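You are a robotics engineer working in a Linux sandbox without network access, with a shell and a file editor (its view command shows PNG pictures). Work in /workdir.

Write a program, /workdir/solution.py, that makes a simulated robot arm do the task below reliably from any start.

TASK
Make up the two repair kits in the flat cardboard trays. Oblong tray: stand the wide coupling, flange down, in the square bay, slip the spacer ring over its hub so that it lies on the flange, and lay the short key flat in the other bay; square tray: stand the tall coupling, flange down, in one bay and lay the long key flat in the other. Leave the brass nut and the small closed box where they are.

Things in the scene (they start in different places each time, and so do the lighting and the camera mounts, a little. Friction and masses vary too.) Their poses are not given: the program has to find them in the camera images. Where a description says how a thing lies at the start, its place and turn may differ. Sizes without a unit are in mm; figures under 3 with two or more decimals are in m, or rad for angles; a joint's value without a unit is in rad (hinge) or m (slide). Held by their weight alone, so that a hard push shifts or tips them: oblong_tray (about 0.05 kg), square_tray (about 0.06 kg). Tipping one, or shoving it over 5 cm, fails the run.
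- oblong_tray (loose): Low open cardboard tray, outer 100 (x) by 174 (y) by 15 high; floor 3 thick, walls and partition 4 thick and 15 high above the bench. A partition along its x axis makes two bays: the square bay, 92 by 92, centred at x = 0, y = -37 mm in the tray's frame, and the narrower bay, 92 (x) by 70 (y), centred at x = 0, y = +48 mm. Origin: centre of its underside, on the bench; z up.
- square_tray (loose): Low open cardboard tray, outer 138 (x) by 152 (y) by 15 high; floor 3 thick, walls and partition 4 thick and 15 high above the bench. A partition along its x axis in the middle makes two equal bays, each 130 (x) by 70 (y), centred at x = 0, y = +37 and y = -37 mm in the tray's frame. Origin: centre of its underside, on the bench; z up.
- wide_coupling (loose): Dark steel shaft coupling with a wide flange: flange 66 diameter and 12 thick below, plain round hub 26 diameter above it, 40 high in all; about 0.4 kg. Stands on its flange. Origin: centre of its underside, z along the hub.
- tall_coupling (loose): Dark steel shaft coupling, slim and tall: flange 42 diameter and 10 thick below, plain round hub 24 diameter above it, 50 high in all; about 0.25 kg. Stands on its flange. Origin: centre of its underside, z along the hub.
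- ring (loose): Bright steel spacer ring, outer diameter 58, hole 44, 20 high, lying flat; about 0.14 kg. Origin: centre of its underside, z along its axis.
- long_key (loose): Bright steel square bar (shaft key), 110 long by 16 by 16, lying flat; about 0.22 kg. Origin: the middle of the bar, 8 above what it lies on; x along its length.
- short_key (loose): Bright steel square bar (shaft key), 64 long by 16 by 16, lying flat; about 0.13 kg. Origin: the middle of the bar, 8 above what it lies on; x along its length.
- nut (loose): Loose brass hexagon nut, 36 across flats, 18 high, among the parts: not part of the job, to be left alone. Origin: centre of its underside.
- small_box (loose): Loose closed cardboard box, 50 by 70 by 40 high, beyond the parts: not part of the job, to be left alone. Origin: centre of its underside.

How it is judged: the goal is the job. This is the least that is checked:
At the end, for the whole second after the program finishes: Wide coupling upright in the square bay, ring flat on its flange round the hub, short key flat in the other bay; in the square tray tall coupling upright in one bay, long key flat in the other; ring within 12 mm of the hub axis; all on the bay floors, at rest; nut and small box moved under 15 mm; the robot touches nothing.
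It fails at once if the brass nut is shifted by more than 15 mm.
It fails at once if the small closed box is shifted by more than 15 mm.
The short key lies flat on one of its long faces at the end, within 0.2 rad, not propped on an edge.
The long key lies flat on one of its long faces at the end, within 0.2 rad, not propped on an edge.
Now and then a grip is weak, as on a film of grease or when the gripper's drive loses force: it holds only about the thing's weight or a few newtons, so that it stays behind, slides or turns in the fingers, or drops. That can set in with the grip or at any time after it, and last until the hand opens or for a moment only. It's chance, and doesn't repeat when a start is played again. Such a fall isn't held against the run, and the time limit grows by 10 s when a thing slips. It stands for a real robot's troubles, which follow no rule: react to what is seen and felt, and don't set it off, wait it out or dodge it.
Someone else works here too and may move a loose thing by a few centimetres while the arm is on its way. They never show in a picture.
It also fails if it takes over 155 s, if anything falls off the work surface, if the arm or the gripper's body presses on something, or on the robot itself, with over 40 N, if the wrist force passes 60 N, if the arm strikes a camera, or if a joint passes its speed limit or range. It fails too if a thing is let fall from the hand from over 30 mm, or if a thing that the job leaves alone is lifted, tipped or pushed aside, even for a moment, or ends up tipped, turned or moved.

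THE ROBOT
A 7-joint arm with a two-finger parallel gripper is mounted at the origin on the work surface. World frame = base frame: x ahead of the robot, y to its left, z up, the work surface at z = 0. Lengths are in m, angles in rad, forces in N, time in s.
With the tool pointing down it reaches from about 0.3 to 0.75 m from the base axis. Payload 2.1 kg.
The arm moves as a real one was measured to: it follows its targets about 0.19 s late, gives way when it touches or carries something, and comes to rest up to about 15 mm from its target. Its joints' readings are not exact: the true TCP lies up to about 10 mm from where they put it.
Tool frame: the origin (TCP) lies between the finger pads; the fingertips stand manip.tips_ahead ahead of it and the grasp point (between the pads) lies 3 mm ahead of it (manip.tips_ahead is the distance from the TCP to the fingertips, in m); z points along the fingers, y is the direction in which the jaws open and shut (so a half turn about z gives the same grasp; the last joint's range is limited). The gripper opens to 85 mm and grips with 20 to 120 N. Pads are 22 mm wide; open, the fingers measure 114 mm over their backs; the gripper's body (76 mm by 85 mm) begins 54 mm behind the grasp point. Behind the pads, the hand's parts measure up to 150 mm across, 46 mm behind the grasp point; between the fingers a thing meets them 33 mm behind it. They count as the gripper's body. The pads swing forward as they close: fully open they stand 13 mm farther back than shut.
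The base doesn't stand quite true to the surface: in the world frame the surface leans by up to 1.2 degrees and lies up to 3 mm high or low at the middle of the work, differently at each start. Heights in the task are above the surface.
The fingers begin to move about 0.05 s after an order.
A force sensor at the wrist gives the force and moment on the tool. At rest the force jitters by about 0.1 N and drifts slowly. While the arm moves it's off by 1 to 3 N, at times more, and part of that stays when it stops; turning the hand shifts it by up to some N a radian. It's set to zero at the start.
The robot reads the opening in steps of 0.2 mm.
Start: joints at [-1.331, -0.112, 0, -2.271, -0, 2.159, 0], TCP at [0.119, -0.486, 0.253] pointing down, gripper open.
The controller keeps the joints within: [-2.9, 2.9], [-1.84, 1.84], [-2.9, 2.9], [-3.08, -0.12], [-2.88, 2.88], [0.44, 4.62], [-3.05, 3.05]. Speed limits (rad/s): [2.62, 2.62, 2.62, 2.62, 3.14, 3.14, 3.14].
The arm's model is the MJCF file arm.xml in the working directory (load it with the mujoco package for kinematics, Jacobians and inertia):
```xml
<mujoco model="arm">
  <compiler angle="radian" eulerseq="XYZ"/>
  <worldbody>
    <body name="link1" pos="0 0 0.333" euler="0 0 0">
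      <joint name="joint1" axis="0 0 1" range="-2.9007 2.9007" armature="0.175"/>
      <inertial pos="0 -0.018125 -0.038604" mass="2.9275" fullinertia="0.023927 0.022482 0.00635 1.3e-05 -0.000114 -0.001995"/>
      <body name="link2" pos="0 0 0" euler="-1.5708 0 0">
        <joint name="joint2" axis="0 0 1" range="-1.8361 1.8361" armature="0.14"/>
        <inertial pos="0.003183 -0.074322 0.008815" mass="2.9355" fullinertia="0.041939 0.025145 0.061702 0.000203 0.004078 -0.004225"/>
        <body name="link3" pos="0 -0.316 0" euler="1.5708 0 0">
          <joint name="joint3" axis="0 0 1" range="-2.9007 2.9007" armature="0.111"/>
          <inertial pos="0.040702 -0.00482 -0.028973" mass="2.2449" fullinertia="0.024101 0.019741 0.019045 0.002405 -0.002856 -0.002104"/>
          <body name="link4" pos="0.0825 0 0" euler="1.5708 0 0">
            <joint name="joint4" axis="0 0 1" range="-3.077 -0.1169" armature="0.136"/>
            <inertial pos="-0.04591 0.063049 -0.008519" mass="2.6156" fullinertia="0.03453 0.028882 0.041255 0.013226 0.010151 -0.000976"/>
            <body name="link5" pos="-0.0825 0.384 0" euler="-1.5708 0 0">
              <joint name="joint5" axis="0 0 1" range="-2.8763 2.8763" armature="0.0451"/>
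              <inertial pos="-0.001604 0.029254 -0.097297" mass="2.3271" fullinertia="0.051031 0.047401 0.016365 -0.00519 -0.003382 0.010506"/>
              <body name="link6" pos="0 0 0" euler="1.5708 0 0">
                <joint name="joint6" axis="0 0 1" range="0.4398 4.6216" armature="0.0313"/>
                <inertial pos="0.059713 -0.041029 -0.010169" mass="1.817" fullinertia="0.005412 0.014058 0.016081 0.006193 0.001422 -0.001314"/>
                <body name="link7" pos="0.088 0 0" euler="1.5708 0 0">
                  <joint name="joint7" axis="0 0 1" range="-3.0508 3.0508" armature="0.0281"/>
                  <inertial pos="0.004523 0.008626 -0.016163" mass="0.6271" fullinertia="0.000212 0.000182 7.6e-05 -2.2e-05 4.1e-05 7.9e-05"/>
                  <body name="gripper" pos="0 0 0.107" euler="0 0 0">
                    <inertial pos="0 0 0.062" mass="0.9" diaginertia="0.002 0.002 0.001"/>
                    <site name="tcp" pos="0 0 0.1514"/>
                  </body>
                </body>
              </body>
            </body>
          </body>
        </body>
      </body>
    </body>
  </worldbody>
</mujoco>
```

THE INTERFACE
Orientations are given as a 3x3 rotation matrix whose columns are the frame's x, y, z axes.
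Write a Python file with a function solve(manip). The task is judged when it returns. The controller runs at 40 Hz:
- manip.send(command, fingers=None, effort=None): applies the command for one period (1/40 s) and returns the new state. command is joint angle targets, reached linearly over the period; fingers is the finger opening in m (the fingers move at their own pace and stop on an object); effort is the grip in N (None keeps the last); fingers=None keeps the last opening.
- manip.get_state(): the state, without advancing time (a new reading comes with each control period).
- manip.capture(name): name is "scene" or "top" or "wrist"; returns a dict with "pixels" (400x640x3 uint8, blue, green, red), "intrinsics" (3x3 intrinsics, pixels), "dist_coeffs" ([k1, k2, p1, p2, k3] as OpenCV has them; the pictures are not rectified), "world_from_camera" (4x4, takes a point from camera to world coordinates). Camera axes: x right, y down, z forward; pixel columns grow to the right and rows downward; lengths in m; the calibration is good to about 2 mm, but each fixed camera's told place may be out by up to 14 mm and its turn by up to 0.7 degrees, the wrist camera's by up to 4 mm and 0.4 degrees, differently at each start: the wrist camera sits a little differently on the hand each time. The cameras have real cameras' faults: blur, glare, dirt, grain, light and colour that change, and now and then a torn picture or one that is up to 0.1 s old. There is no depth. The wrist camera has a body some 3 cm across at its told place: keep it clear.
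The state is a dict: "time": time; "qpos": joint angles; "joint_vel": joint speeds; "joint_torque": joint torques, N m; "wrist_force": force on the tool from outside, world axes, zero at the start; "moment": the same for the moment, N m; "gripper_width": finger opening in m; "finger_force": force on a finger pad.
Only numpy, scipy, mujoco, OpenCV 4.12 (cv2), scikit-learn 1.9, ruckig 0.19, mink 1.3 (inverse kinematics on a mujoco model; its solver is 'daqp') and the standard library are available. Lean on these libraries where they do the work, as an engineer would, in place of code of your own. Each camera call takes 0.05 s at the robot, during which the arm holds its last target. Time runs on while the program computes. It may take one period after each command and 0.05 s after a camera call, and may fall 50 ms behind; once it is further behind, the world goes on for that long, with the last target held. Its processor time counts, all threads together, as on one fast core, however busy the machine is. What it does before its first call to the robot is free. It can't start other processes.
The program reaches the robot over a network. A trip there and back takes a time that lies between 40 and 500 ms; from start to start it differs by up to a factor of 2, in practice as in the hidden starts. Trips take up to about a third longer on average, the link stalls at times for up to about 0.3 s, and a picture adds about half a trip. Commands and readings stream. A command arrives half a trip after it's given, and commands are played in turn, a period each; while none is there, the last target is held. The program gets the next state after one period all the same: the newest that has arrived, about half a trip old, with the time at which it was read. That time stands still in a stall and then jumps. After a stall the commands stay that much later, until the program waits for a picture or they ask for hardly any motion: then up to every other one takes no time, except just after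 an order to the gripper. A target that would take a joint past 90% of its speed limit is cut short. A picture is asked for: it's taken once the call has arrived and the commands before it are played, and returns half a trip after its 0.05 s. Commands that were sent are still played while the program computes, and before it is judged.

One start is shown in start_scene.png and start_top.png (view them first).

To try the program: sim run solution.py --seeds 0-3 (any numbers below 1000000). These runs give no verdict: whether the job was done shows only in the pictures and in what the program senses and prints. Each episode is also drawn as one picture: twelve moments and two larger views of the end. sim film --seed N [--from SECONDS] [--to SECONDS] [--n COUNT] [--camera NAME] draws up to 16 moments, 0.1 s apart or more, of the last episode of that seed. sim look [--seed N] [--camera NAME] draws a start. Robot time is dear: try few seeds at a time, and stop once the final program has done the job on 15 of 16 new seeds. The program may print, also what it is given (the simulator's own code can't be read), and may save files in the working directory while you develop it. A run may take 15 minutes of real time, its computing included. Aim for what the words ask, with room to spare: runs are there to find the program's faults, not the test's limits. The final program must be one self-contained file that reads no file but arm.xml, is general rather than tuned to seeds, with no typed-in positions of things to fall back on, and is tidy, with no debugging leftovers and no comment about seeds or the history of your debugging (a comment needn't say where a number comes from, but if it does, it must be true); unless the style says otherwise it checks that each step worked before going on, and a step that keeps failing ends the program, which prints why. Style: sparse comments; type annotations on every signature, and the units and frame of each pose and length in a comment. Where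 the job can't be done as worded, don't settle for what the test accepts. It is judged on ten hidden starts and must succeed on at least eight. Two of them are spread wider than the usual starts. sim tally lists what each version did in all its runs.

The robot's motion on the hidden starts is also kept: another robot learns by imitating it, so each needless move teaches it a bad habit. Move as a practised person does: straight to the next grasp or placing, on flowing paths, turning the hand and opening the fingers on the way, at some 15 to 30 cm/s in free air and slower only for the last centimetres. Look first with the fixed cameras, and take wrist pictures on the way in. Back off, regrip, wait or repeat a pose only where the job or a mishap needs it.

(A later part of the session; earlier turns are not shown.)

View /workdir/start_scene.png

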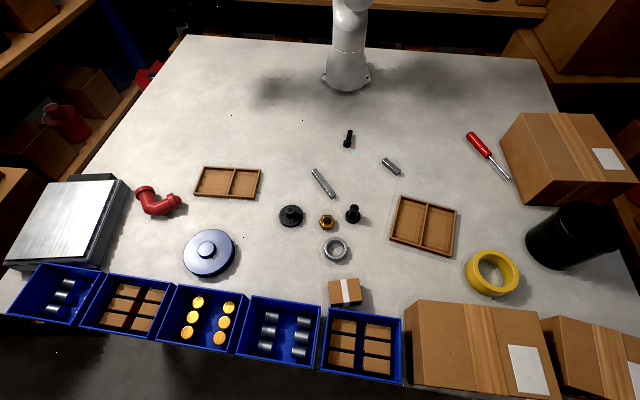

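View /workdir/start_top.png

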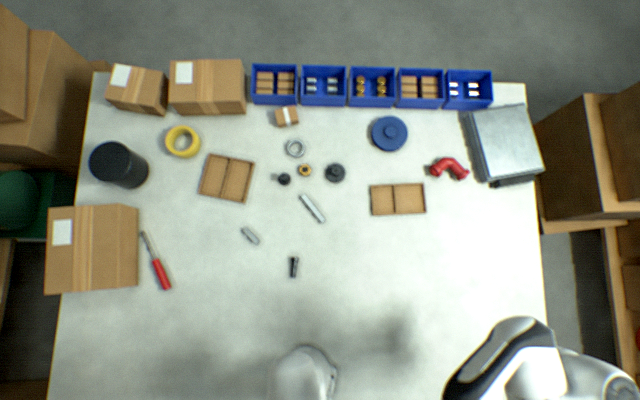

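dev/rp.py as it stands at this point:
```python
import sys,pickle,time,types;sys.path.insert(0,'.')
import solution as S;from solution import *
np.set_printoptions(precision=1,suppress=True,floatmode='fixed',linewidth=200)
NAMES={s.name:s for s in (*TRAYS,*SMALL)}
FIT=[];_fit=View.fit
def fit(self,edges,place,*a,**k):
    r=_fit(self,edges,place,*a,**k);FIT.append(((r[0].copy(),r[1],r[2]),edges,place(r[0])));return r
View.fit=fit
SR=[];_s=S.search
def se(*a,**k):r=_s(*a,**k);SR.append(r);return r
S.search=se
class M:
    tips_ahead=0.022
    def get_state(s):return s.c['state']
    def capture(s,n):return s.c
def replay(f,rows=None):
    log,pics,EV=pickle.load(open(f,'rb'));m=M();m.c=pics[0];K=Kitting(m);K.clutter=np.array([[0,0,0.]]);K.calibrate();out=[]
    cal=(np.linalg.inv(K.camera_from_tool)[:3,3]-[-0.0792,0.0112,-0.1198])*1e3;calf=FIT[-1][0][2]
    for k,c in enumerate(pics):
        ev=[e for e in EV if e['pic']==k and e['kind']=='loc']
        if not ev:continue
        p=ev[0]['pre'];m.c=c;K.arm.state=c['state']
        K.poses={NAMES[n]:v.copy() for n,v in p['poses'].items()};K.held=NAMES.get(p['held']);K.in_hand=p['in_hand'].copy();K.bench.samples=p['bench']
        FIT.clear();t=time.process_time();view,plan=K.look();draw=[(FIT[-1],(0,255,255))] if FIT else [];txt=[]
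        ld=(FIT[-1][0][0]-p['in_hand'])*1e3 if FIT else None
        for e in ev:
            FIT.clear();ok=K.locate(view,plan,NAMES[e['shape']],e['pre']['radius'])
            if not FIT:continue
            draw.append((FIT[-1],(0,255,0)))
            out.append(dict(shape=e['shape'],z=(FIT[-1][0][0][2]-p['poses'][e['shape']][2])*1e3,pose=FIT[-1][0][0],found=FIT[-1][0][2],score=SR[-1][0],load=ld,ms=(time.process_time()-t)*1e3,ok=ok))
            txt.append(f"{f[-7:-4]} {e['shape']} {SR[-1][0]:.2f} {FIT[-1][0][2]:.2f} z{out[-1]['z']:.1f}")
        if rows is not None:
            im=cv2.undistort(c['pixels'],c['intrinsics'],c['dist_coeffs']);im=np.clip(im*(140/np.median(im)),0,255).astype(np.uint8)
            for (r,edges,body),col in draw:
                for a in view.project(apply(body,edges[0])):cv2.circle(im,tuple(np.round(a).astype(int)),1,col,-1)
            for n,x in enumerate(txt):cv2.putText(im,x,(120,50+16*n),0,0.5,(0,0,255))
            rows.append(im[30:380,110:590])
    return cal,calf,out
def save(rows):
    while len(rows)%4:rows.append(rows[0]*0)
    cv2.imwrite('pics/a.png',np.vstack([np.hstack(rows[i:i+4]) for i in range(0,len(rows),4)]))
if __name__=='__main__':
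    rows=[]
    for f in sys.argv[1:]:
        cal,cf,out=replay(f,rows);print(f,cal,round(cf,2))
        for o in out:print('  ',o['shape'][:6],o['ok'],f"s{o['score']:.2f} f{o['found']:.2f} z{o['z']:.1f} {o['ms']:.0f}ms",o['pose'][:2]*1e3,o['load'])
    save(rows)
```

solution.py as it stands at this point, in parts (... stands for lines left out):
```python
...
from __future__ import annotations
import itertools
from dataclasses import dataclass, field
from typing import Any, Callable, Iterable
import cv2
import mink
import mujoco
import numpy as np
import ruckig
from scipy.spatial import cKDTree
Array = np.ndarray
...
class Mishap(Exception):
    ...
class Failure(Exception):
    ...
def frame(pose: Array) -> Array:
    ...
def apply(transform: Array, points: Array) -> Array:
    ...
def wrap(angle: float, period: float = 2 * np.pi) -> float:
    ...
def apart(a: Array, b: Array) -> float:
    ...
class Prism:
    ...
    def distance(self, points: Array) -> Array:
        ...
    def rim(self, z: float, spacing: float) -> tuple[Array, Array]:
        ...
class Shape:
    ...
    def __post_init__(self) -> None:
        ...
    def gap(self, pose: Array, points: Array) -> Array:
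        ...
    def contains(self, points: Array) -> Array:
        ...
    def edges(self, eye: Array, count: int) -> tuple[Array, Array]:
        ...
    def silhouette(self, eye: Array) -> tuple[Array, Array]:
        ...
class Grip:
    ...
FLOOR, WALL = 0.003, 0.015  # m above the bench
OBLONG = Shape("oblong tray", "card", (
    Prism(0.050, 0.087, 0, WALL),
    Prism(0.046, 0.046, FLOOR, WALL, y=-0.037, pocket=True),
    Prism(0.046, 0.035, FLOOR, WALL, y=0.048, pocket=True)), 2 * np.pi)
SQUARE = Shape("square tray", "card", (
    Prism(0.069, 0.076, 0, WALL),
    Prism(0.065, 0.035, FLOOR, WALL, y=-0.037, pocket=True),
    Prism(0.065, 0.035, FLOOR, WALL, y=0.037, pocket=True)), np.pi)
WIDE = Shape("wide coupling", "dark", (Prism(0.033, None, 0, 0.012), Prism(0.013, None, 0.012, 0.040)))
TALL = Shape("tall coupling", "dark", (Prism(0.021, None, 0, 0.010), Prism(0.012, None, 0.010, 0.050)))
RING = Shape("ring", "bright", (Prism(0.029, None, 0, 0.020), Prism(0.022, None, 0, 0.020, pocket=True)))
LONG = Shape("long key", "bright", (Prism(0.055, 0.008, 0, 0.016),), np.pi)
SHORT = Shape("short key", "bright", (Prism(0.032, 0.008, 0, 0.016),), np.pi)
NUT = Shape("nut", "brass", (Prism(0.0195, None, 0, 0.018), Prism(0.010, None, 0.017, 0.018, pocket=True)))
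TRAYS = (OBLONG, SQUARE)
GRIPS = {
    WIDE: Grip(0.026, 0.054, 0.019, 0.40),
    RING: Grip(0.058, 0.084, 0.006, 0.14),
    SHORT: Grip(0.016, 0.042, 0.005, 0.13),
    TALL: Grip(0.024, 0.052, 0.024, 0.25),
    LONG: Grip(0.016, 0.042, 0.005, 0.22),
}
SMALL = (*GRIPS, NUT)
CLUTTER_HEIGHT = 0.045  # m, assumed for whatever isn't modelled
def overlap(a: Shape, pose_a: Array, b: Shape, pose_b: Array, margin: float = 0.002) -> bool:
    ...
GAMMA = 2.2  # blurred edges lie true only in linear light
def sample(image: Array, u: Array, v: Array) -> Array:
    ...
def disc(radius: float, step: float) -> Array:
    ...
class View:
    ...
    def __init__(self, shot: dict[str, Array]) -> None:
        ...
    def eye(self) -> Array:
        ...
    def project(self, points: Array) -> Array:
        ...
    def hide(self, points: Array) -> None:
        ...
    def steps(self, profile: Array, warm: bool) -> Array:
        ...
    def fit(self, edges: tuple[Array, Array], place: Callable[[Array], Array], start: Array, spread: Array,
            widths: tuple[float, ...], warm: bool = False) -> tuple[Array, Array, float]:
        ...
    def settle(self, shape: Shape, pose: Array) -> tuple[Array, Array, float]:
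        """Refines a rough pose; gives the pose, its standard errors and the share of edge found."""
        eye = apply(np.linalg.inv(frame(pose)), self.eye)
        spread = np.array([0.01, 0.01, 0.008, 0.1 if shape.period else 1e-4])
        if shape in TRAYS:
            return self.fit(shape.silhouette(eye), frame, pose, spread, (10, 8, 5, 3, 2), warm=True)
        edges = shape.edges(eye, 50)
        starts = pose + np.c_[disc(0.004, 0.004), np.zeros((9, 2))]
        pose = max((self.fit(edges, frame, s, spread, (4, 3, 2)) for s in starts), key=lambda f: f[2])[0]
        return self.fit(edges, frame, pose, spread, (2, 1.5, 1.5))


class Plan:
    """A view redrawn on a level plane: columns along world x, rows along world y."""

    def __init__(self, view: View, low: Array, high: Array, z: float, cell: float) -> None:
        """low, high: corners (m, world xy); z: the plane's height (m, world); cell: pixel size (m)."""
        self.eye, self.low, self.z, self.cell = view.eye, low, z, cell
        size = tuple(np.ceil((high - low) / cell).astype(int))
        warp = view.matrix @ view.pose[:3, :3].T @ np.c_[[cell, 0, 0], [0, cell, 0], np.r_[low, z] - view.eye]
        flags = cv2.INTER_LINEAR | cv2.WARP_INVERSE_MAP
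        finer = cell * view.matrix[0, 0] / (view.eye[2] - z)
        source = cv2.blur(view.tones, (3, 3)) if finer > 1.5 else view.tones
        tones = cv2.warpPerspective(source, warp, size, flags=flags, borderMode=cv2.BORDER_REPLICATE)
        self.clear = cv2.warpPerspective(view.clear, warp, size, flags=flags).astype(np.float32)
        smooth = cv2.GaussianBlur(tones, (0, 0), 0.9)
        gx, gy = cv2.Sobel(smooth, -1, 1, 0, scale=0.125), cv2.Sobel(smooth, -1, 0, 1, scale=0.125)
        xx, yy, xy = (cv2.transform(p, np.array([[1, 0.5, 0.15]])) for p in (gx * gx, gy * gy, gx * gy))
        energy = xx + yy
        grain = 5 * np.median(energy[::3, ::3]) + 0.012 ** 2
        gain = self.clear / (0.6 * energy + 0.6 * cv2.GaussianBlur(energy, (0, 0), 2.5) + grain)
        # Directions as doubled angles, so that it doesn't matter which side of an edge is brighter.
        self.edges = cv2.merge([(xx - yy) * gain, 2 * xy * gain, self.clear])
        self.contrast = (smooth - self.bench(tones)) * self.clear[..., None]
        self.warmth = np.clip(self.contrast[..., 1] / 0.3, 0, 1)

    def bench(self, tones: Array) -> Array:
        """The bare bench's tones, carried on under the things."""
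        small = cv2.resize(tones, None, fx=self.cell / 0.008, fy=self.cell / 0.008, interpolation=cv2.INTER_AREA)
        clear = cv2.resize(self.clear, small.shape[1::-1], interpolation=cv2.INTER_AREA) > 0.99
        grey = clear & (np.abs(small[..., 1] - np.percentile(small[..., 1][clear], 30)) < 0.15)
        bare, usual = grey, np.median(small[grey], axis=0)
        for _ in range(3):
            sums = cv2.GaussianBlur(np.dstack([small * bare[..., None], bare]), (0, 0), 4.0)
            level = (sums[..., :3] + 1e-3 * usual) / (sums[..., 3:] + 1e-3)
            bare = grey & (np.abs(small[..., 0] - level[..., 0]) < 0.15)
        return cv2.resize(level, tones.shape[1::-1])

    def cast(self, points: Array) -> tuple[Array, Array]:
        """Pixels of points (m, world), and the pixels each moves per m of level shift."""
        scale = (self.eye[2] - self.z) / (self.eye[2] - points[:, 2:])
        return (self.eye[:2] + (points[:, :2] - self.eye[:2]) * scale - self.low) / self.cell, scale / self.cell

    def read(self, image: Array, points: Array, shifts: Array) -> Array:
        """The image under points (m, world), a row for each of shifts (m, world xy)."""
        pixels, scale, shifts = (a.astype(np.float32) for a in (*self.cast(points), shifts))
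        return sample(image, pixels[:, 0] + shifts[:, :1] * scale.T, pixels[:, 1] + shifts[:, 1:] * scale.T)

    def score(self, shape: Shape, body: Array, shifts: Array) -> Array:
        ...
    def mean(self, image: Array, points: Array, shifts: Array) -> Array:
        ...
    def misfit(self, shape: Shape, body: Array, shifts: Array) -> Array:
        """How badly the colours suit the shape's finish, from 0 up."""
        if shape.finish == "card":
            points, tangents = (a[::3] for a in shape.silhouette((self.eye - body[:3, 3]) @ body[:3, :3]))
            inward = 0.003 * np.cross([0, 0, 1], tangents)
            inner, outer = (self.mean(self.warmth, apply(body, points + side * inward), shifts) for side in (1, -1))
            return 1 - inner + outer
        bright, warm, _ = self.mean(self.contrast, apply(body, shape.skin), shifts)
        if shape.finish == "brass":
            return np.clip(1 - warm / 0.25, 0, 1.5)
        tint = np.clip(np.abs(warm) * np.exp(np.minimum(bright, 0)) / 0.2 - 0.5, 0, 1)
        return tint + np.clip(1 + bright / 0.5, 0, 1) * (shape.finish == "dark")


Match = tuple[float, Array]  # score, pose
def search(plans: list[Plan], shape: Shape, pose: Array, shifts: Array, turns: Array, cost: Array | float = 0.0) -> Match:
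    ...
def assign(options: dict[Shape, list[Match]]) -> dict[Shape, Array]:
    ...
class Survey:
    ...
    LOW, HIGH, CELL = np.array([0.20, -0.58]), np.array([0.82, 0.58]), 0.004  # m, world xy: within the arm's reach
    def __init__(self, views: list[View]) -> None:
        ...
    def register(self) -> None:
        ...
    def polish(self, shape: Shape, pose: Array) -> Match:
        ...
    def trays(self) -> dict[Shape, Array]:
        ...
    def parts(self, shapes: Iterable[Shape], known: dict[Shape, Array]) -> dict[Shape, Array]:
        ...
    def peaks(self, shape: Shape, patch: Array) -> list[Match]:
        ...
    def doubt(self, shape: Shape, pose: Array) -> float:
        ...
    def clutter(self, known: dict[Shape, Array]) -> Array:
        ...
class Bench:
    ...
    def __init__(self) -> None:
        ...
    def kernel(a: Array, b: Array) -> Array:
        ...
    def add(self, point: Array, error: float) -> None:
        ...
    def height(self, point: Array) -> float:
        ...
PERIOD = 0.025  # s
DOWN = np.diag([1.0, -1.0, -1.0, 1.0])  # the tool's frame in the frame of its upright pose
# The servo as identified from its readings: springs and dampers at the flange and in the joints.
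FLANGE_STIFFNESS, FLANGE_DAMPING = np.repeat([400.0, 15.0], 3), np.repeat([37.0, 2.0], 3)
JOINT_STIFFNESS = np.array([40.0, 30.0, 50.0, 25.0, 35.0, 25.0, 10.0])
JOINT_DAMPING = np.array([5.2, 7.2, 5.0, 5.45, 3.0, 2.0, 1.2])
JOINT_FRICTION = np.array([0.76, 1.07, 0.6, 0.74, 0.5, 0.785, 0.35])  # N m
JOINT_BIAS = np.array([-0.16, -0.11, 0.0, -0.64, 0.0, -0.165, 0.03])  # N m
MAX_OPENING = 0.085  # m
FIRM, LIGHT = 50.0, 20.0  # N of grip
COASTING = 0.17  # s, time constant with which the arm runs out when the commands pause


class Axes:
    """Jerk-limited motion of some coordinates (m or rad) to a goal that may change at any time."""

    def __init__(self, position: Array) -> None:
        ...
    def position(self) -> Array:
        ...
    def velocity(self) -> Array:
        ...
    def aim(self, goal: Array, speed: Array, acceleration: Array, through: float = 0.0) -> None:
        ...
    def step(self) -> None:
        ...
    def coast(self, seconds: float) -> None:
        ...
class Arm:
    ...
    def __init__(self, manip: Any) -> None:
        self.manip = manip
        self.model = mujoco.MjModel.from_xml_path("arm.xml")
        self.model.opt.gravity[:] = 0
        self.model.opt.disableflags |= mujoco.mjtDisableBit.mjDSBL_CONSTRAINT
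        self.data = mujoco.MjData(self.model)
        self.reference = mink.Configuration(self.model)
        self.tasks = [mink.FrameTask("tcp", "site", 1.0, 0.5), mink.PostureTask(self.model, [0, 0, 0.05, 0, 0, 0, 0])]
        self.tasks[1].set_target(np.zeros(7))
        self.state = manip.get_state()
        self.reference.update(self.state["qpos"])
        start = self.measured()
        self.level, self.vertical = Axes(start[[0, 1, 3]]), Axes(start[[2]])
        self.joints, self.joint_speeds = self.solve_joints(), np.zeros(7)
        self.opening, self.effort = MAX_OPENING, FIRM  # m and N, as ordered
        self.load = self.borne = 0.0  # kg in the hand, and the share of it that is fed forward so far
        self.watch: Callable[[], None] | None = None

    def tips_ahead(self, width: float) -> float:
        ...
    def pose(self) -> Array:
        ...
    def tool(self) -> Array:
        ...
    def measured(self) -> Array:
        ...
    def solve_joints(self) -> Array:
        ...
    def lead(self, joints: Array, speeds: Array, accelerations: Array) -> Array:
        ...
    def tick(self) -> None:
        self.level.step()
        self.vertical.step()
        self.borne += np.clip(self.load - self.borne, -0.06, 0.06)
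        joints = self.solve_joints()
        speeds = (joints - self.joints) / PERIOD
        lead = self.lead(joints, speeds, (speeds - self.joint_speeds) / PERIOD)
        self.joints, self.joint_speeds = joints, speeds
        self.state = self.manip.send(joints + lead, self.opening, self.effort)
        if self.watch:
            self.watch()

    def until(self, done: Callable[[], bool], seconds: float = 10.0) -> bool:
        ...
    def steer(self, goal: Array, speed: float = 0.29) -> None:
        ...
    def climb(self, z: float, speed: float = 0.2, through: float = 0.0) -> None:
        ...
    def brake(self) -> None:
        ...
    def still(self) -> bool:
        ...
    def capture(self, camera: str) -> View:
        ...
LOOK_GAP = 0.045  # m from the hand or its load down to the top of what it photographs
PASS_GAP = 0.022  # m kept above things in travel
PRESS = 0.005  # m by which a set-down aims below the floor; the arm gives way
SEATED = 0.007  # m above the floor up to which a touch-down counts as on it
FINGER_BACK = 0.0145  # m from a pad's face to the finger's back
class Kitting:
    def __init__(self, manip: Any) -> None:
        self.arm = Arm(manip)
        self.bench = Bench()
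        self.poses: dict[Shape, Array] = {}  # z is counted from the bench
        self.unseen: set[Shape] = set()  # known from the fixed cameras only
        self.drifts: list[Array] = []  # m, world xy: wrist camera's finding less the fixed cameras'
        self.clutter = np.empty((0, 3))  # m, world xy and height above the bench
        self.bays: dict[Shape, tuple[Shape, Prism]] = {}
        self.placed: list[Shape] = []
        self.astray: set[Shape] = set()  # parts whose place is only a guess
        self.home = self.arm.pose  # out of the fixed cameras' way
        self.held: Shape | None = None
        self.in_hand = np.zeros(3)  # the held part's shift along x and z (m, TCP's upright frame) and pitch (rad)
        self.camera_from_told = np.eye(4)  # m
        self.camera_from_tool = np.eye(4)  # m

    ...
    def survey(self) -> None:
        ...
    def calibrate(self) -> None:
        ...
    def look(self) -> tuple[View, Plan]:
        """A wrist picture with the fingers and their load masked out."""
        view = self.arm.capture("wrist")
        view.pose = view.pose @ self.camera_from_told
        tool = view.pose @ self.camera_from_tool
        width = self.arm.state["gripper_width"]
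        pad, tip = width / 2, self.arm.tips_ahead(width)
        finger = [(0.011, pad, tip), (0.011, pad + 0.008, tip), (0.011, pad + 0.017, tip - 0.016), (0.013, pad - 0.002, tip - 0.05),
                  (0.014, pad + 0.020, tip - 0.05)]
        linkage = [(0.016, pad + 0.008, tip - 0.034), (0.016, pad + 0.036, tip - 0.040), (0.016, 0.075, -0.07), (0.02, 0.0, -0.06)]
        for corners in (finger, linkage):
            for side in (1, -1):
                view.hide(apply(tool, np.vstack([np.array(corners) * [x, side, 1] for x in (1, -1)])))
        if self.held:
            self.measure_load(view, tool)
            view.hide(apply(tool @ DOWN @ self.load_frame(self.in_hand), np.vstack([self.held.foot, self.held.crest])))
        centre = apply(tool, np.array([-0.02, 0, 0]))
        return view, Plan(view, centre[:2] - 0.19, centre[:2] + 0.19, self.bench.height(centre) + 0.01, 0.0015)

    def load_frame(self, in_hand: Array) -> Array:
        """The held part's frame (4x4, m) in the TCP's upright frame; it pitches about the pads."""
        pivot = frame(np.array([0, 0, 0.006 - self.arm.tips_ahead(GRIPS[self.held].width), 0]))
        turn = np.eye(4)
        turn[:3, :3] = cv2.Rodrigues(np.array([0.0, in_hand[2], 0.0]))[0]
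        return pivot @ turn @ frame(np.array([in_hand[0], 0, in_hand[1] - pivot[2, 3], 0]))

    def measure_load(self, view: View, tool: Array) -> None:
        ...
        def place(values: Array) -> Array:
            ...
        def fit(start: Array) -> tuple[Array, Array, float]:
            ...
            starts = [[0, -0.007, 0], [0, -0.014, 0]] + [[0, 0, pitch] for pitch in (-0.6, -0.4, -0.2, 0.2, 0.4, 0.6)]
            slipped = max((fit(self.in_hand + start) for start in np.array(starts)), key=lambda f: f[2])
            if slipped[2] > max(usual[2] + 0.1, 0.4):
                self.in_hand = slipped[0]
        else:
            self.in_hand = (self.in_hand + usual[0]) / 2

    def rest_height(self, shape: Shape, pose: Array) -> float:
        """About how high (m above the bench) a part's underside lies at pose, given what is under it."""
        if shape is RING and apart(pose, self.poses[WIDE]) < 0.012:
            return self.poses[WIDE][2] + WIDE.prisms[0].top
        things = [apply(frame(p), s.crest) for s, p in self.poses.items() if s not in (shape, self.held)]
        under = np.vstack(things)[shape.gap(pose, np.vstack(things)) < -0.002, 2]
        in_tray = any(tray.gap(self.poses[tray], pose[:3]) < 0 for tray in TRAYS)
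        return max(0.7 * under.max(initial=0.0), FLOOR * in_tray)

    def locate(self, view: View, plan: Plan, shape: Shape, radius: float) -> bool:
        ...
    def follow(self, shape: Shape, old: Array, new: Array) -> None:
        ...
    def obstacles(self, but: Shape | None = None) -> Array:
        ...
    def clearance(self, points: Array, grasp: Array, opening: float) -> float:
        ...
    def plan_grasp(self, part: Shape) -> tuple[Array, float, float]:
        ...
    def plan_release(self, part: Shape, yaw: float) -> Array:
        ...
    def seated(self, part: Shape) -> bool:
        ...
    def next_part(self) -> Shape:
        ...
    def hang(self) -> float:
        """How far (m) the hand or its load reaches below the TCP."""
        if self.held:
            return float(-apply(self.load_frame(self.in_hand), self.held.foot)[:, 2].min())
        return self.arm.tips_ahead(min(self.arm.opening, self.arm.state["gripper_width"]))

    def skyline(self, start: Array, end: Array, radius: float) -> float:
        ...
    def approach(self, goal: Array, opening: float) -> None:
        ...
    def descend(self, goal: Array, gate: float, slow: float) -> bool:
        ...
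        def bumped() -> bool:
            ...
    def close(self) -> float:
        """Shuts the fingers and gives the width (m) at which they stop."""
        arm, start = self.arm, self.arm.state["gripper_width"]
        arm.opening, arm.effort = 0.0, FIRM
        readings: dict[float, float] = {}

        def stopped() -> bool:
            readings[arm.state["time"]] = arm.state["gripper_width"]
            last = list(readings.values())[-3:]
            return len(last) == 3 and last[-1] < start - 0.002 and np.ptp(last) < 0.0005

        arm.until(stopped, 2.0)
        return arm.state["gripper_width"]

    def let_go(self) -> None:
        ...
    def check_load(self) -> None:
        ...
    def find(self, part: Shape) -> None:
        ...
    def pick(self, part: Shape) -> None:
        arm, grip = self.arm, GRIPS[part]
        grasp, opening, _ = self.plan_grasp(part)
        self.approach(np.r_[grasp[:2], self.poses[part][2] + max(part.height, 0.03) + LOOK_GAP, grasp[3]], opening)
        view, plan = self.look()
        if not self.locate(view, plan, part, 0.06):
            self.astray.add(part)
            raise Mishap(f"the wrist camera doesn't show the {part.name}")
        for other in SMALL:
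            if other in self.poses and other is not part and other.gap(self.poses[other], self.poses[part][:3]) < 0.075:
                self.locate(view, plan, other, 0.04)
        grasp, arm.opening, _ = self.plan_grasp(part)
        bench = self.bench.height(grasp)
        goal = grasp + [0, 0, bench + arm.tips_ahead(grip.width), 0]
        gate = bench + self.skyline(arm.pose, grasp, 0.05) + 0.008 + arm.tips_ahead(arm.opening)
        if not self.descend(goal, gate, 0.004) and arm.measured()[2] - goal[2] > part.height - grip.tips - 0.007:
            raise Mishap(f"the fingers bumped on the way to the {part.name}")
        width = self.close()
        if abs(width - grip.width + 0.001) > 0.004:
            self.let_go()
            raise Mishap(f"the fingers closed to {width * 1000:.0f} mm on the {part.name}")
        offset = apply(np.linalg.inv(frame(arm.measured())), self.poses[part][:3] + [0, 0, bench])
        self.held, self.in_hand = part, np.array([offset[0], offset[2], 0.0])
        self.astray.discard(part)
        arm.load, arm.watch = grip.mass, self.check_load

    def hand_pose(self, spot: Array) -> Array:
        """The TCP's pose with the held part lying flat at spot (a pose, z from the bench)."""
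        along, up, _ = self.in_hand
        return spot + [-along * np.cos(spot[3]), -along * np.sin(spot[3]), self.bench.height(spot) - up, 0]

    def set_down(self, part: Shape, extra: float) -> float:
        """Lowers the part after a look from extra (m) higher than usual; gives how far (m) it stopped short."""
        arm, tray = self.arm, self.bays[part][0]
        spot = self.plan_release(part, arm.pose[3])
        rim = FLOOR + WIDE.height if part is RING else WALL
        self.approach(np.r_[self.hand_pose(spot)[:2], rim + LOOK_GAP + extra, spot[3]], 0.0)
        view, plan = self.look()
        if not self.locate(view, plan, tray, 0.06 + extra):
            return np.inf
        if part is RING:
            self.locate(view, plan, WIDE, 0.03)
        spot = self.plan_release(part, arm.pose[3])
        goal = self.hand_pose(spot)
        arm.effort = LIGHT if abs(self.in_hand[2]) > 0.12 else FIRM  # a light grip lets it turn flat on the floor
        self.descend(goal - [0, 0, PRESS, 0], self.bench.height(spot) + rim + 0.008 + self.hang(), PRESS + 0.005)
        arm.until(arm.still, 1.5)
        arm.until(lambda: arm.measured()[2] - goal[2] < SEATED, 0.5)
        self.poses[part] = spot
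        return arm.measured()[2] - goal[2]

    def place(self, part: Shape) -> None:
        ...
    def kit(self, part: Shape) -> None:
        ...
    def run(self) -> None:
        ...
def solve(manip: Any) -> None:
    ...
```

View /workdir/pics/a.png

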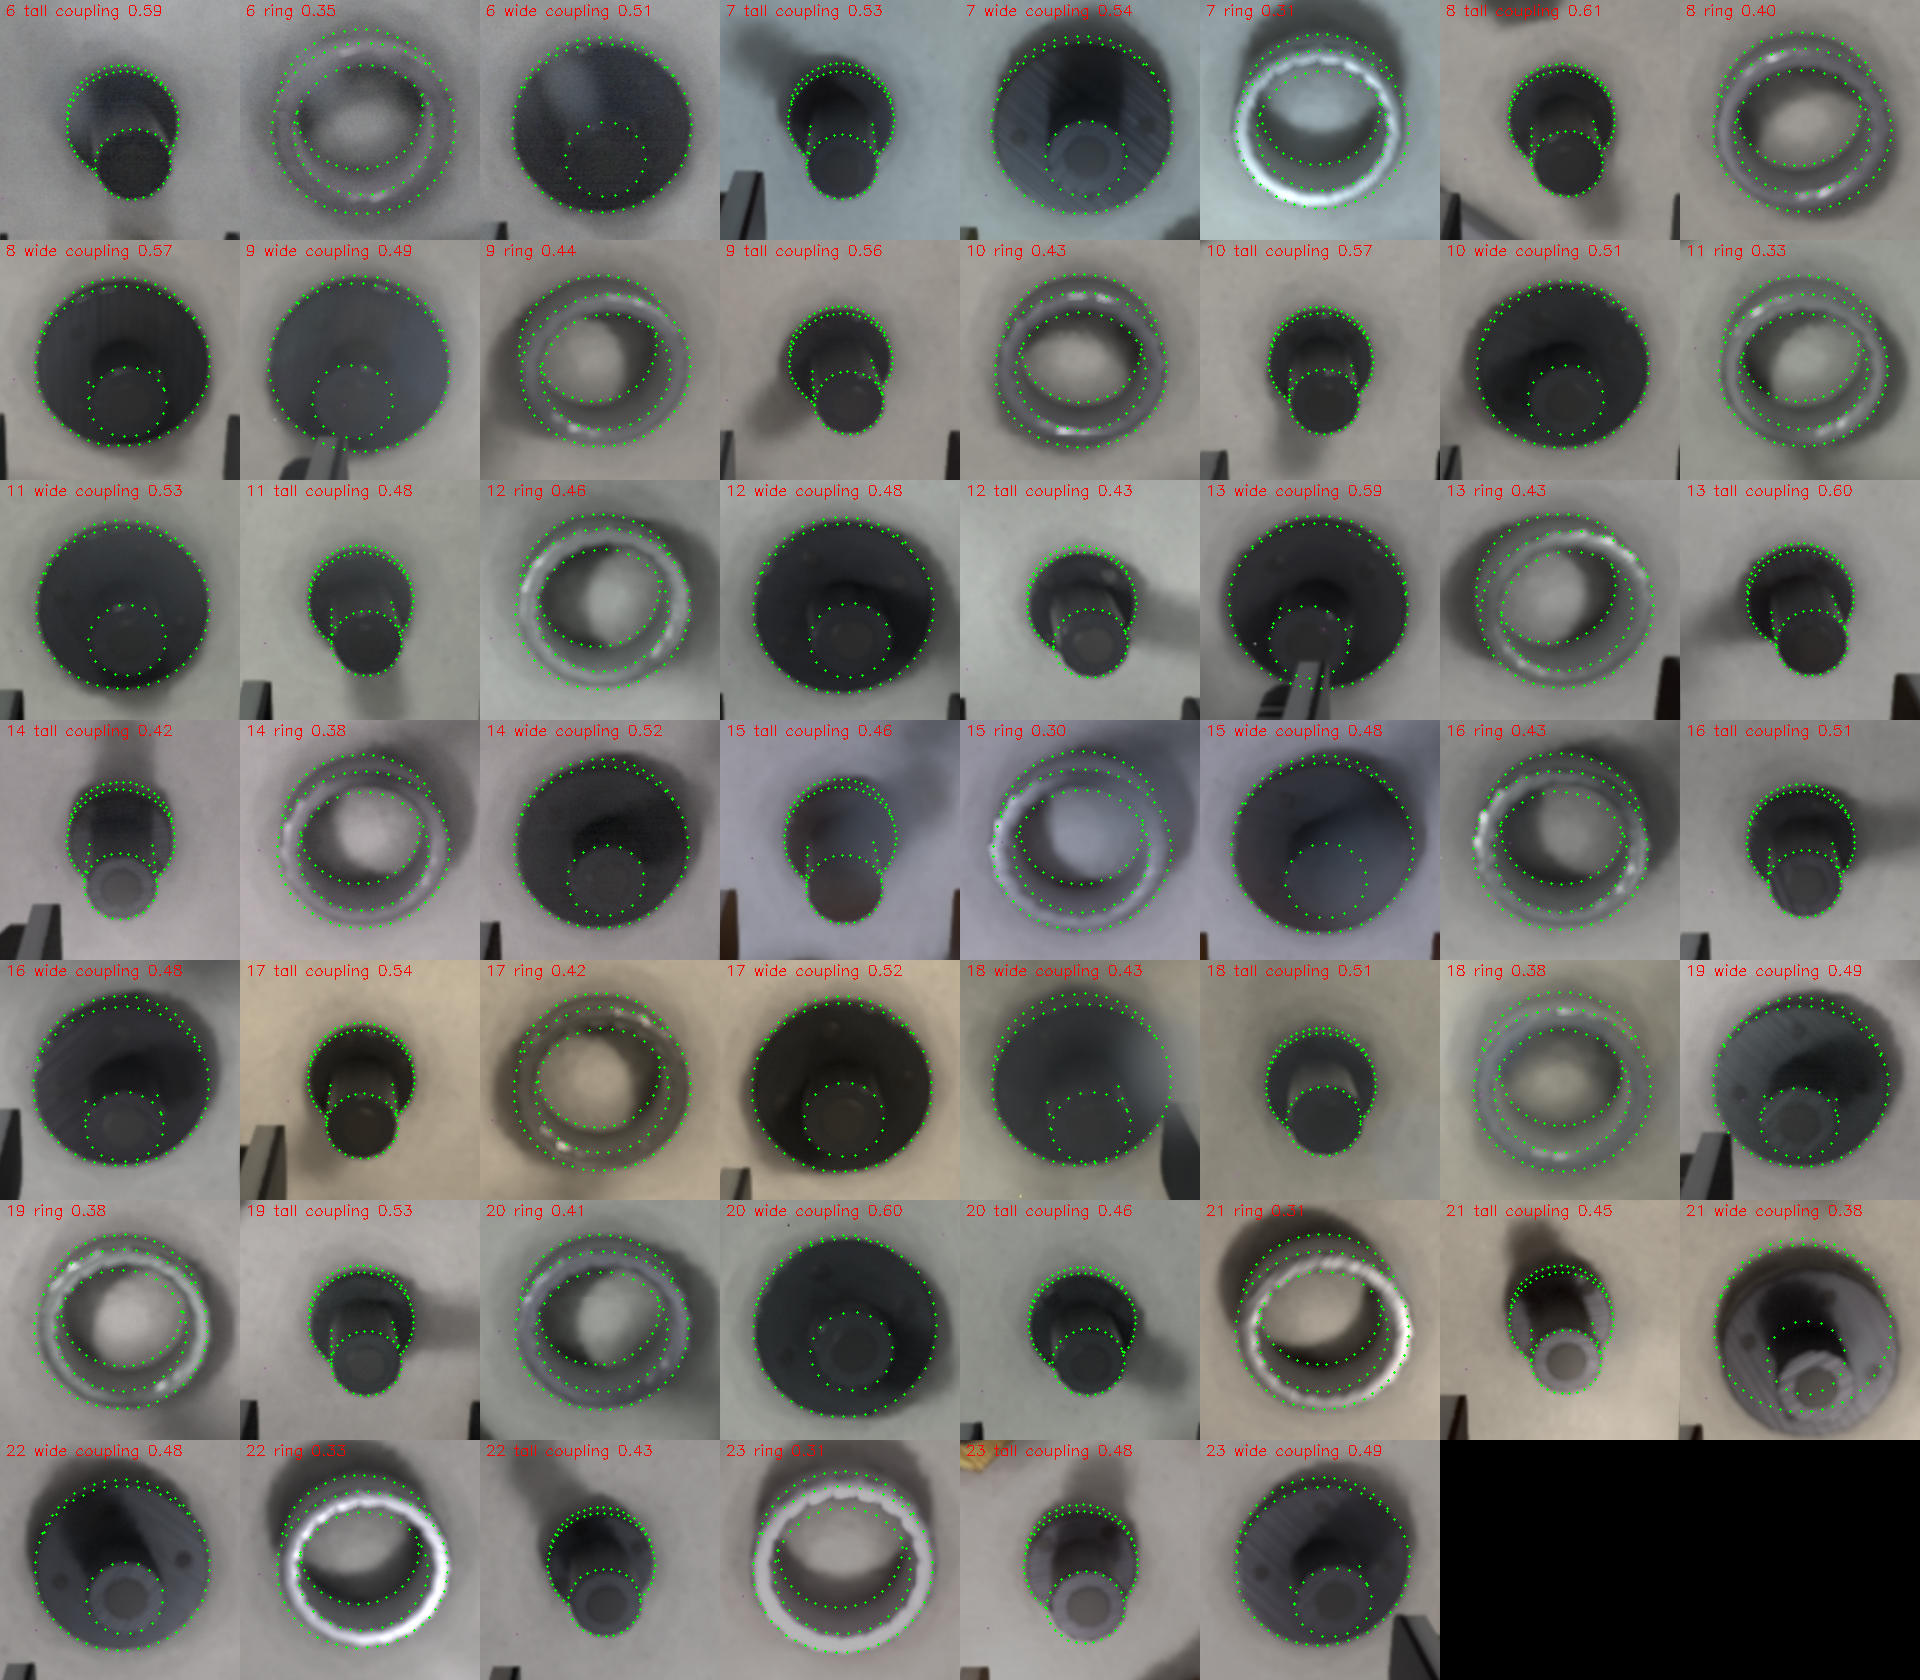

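```bash
cd /workdir; cat > dev/ed.py <<'E'
s=open('solution.py').read()
def rep(a,b):
    global s
    assert s.count(a)>=1,a
    s=s.replace(a,b)
def span(a,b,new):
    global s
    i=s.index(a);j=s.index(b,i) if b else len(s);s=s[:i]+new+s[j:]
def done():open('solution.py','w').write(s)
E
cat > /tmp/e1.py <<'E'
exec(open('dev/ed.py').read())
span("        edges = shape.edges(eye, 50)\n","class Plan:",'''        edges = shape.edges(eye, 50)
        if shape.period:
            pose, distinct = self.top_face(shape, pose)
            pose, errors, found = self.fit(edges, frame, pose, spread / [1, 1, 4, 1], (2, 1.5))
            return pose, errors, min(found, distinct)
        shifts = disc(0.010, 0.005)
        starts = pose + np.c_[shifts, np.zeros((len(shifts), 2))]
        pose = max((self.fit(edges, frame, start, spread, (4, 3, 2)) for start in starts), key=lambda f: f[2])[0]
        return self.fit(edges, frame, pose, spread, (2, 1.5, 1.5))

    def top_face(self, key: Shape, pose: Array) -> tuple[Array, float]:
        """Tells a key from its shadow near a rough pose; gives the pose and how distinct (0 to 1) the face is.

        The top face has sharp steps on all four sides, and is seldom darker than the shadow.
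        """
        cell, bar = 0.0005, key.prisms[0]
        long, wide = round(bar.half_x / cell), round(bar.half_y / cell)
        rows, columns = long + 60, wide + 56

        def patch(image: Array, at: Array) -> Array:
            body = frame(at)
            corner = apply(body, np.array([-rows * cell, -columns * cell, bar.top])) - self.eye
            warp = self.matrix @ self.pose[:3, :3].T @ np.c_[body[:3, 1] * cell, body[:3, 0] * cell, corner]
            return cv2.warpPerspective(image, warp, (2 * columns + 1, 2 * rows + 1), flags=cv2.INTER_LINEAR | cv2.WARP_INVERSE_MAP)

        def sharp(tones: Array, clear: Array, run: int, slack: int) -> Array:
            """Strength of steps across the columns that keep on for run rows."""
            slope = cv2.blur(cv2.Sobel(tones, -1, 1, 0, ksize=1, scale=0.5) * clear[..., None], (1, run))
            fine, coarse = (np.linalg.norm(cv2.GaussianBlur(slope, (19, 1), blur), axis=2) for blur in (1.0, 3.5))
            return cv2.dilate(np.maximum(fine - 0.8 * coarse, 0), np.ones((1, 2 * slack + 1)))

        for _ in range(2):
            light, clear = cv2.GaussianBlur(patch(self.tones, pose)[..., 0], (0, 0), 1.5), patch(self.clear, pose)
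            slopes = (cv2.Sobel(light, -1, 1, 0) + 1j * cv2.Sobel(light, -1, 0, 1))[clear > 0]
            tilts = np.angle(slopes ** 2) / 2
            pose = pose - [0, 0, 0, np.average(tilts, weights=np.abs(slopes) ** 2 * np.exp(-(tilts / 0.15) ** 2) + 1e-12)]
        tones, clear = patch(self.tones, pose), patch(self.clear, pose).astype(np.float32)
        sides = cv2.blur(sharp(tones, clear, 41, 1), (1, 2 * long - 41))
        ends = sharp(cv2.transpose(tones), clear.T, 2 * wide - 7, 2).T
        ends = np.where(cv2.blur(clear, (2 * wide - 7, 7)) > 0.4, ends, 0.004)
        a, c = np.mgrid[long + 6:2 * rows - long - 5, wide + 6:2 * columns - wide - 5]
        strengths = np.array([sides[a, c - wide], sides[a, c + wide], ends[a - long, c], ends[a + long, c]])
        distinct = (strengths / (strengths + 0.004)).prod(axis=0) ** 0.25
        shade = cv2.blur(tones[..., 0] * clear, (2 * wide - 5, 2 * long)) / (cv2.blur(clear, (2 * wide - 5, 2 * long)) + 1e-3)
        merit = distinct + 0.3 * np.minimum(shade[a, c] - np.median(tones[..., 0][clear > 0]), 0)
        best = np.unravel_index(merit.argmax(), merit.shape)
        centre = apply(frame(pose), np.array([a[best] - rows, c[best] - columns, 0]) * cell)
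        self.dbg = merit, best
        return np.r_[centre, pose[3]], float(distinct[best])


''')
rep('''        return tint + np.clip(1 + bright / 0.5, 0, 1) * (shape.finish == "dark")
''','''        return tint + np.clip(1 + bright / 0.5 if shape.finish == "dark" else (-bright - 0.55) / 0.3, 0, 1)
''')
span("    def load_frame","    def rest_height","")
rep('''            self.measure_load(view, tool)
            view.hide(apply(tool @ DOWN @ self.load_frame(self.in_hand), np.vstack([self.held.foot, self.held.crest])))
''','''            view.hide(apply(tool @ DOWN, np.vstack([self.held.foot, self.held.crest]) + self.in_hand))
''')
rep("the held part's shift along x and z (m, TCP's upright frame) and pitch (rad)","m, the held part's origin in the frame of the TCP's pose")
rep("float(-apply(self.load_frame(self.in_hand), self.held.foot)[:, 2].min())","-self.in_hand[2]")
rep("np.array([offset[0], offset[2], 0.0])","offset * [1, 0, 1]")
rep("along, up, _ = self.in_hand","along, _, up = self.in_hand")
rep("with the held part lying flat at spot","with the held part at spot")
span("        arm.effort = LIGHT","        self.descend(goal - ","")
rep("self.opening, self.effort = MAX_OPENING, FIRM  # m and N, as ordered","self.opening = MAX_OPENING  # m, as ordered")
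rep("self.opening, self.effort)","self.opening, EFFORT)")
rep("FIRM, LIGHT = 50.0, 20.0  # N of grip","EFFORT = 40.0  # N of grip")
rep("arm.opening, arm.effort = 0.0, FIRM","arm.opening = 0.0")
done()
E
python /tmp/e1.py
python - <<'E'
s=open('/workdir/dev/hook.py').read()
s=s[:s.index('_ml=')]+s[s.index('_de=Kit'):]
open('/workdir/dev/hook.py','w').write(s)
s=open('/workdir/dev/rp.py').read()
s=s.replace("K.in_hand=p['in_hand'].copy()","K.in_hand=p['in_hand'][[0,2,1]] if p['in_hand'][1] else p['in_hand'].copy()")
s=s.replace("def replay(f,rows=None):","def replay(f,rows=None,key=''):").replace("and e['kind']=='loc']","and e['kind']=='loc' and any(x in e['shape'] for x in key.split(','))]")
s=s.replace("            draw.append((FIT[-1],(0,255,0)))\n","""            draw.append((FIT[-1],(0,255,0)))
            if key and rows is not None:
                H=190 if 'key' in key else 120;uv=view.project(apply(FIT[-1][2],FIT[-1][1][0]))
                im=cv2.undistort(c['pixels'],c['intrinsics'],c['dist_coeffs']);im=np.clip(im*(140/np.median(im)),0,255).astype(np.uint8);im=cv2.resize(im,None,fx=1.6,fy=1.6)
                for a in uv*1.6:cv2.circle(im,tuple(np.round(a).astype(int)),1,(0,255,0),-1)
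                mm=np.clip(uv.mean(0)*1.6,[120,H],[900,640-H]).astype(int);im=im[mm[1]-H:mm[1]+H,mm[0]-120:mm[0]+120].copy()
                x=''
                if 'key' in key:
                    me,b=view.dbg;m2=me.copy();m2[max(b[0]-8,0):b[0]+9,max(b[1]-8,0):b[1]+9]=0;x=f'{me[b]:.2f}/{m2.max():.2f}'
                cv2.putText(im,f"{f[-7:-4]} {int(ok)} s{SR[-1][0]:.2f} f{FIT[-1][0][2]:.2f} {x}",(3,15),0,0.45,(0,0,255));rows.append(im)
""").replace("        if rows is not None:\n            im=cv2","        if rows is not None and not key:\n            im=cv2")
s=s[:s.index("def save")]+'''def save(rows,n=4):
    while len(rows)%n:rows.append(rows[0]*0)
    cv2.imwrite('pics/a.png',np.vstack([np.hstack(rows[i:i+n]) for i in range(0,len(rows),n)]))
if __name__=='__main__':
    rows=[];key=sys.argv[1].strip('-')
    for f in sys.argv[2:]:
        cal,cf,out=replay(f,rows,key);print(f,cal,round(cf,2),*[f"| {o['shape'][:4]} {int(o['ok'])} s{o['score']:.2f} f{o['found']:.2f} z{o['z']:.1f} {o['ms']:.0f}ms" for o in out])
    save(rows,9 if key else 4)
'''
open('/workdir/dev/rp.py','w').write(s)
E
OMP_NUM_THREADS=1 python dev/rp.py key data/l/* data/old/r_00[2-5].pkl | tail -5
```

View /workdir/pics/a.png

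```text
data/l/r_023.pkl [-2.7 -0.8  3.2] 0.66 | long 1 s0.82 f0.43 z-0.5 43ms | shor 1 s0.68 f0.48 z1.2 42ms
data/old/r_002.pkl [-4.9 -0.7 -0.4] 0.7 | shor 1 s0.63 f0.30 z6.2 41ms | long 1 s0.72 f0.41 z3.2 46ms
data/old/r_003.pkl [-1.5 -1.1  1.4] 0.74 | shor 1 s0.69 f0.60 z-1.0 41ms | shor 1 s0.73 f0.40 z-1.5 44ms | shor 1 s0.60 f0.39 z-3.2 43ms | shor 1 s0.74 f0.45 z-4.9 44ms | shor 1 s0.76 f0.43 z-5.8 41ms
data/old/r_004.pkl [-1.1 -1.1 -3.2] 0.71 | shor 1 s0.48 f0.26 z5.6 31ms | shor 1 s0.70 f0.45 z4.9 41ms | long 0 s0.54 f0.15 z6.9 69ms | long 1 s0.88 f0.41 z4.9 43ms
data/old/r_005.pkl [ 1.0 -0.2 -2.1] 0.75 | shor 1 s0.74 f0.34 z4.9 41ms | long 0 s0.55 f0.24 z3.5 45ms | long 1 s0.86 f0.38 z9.4 87ms | long 1 s0.96 f0.37 z8.3 42ms
```

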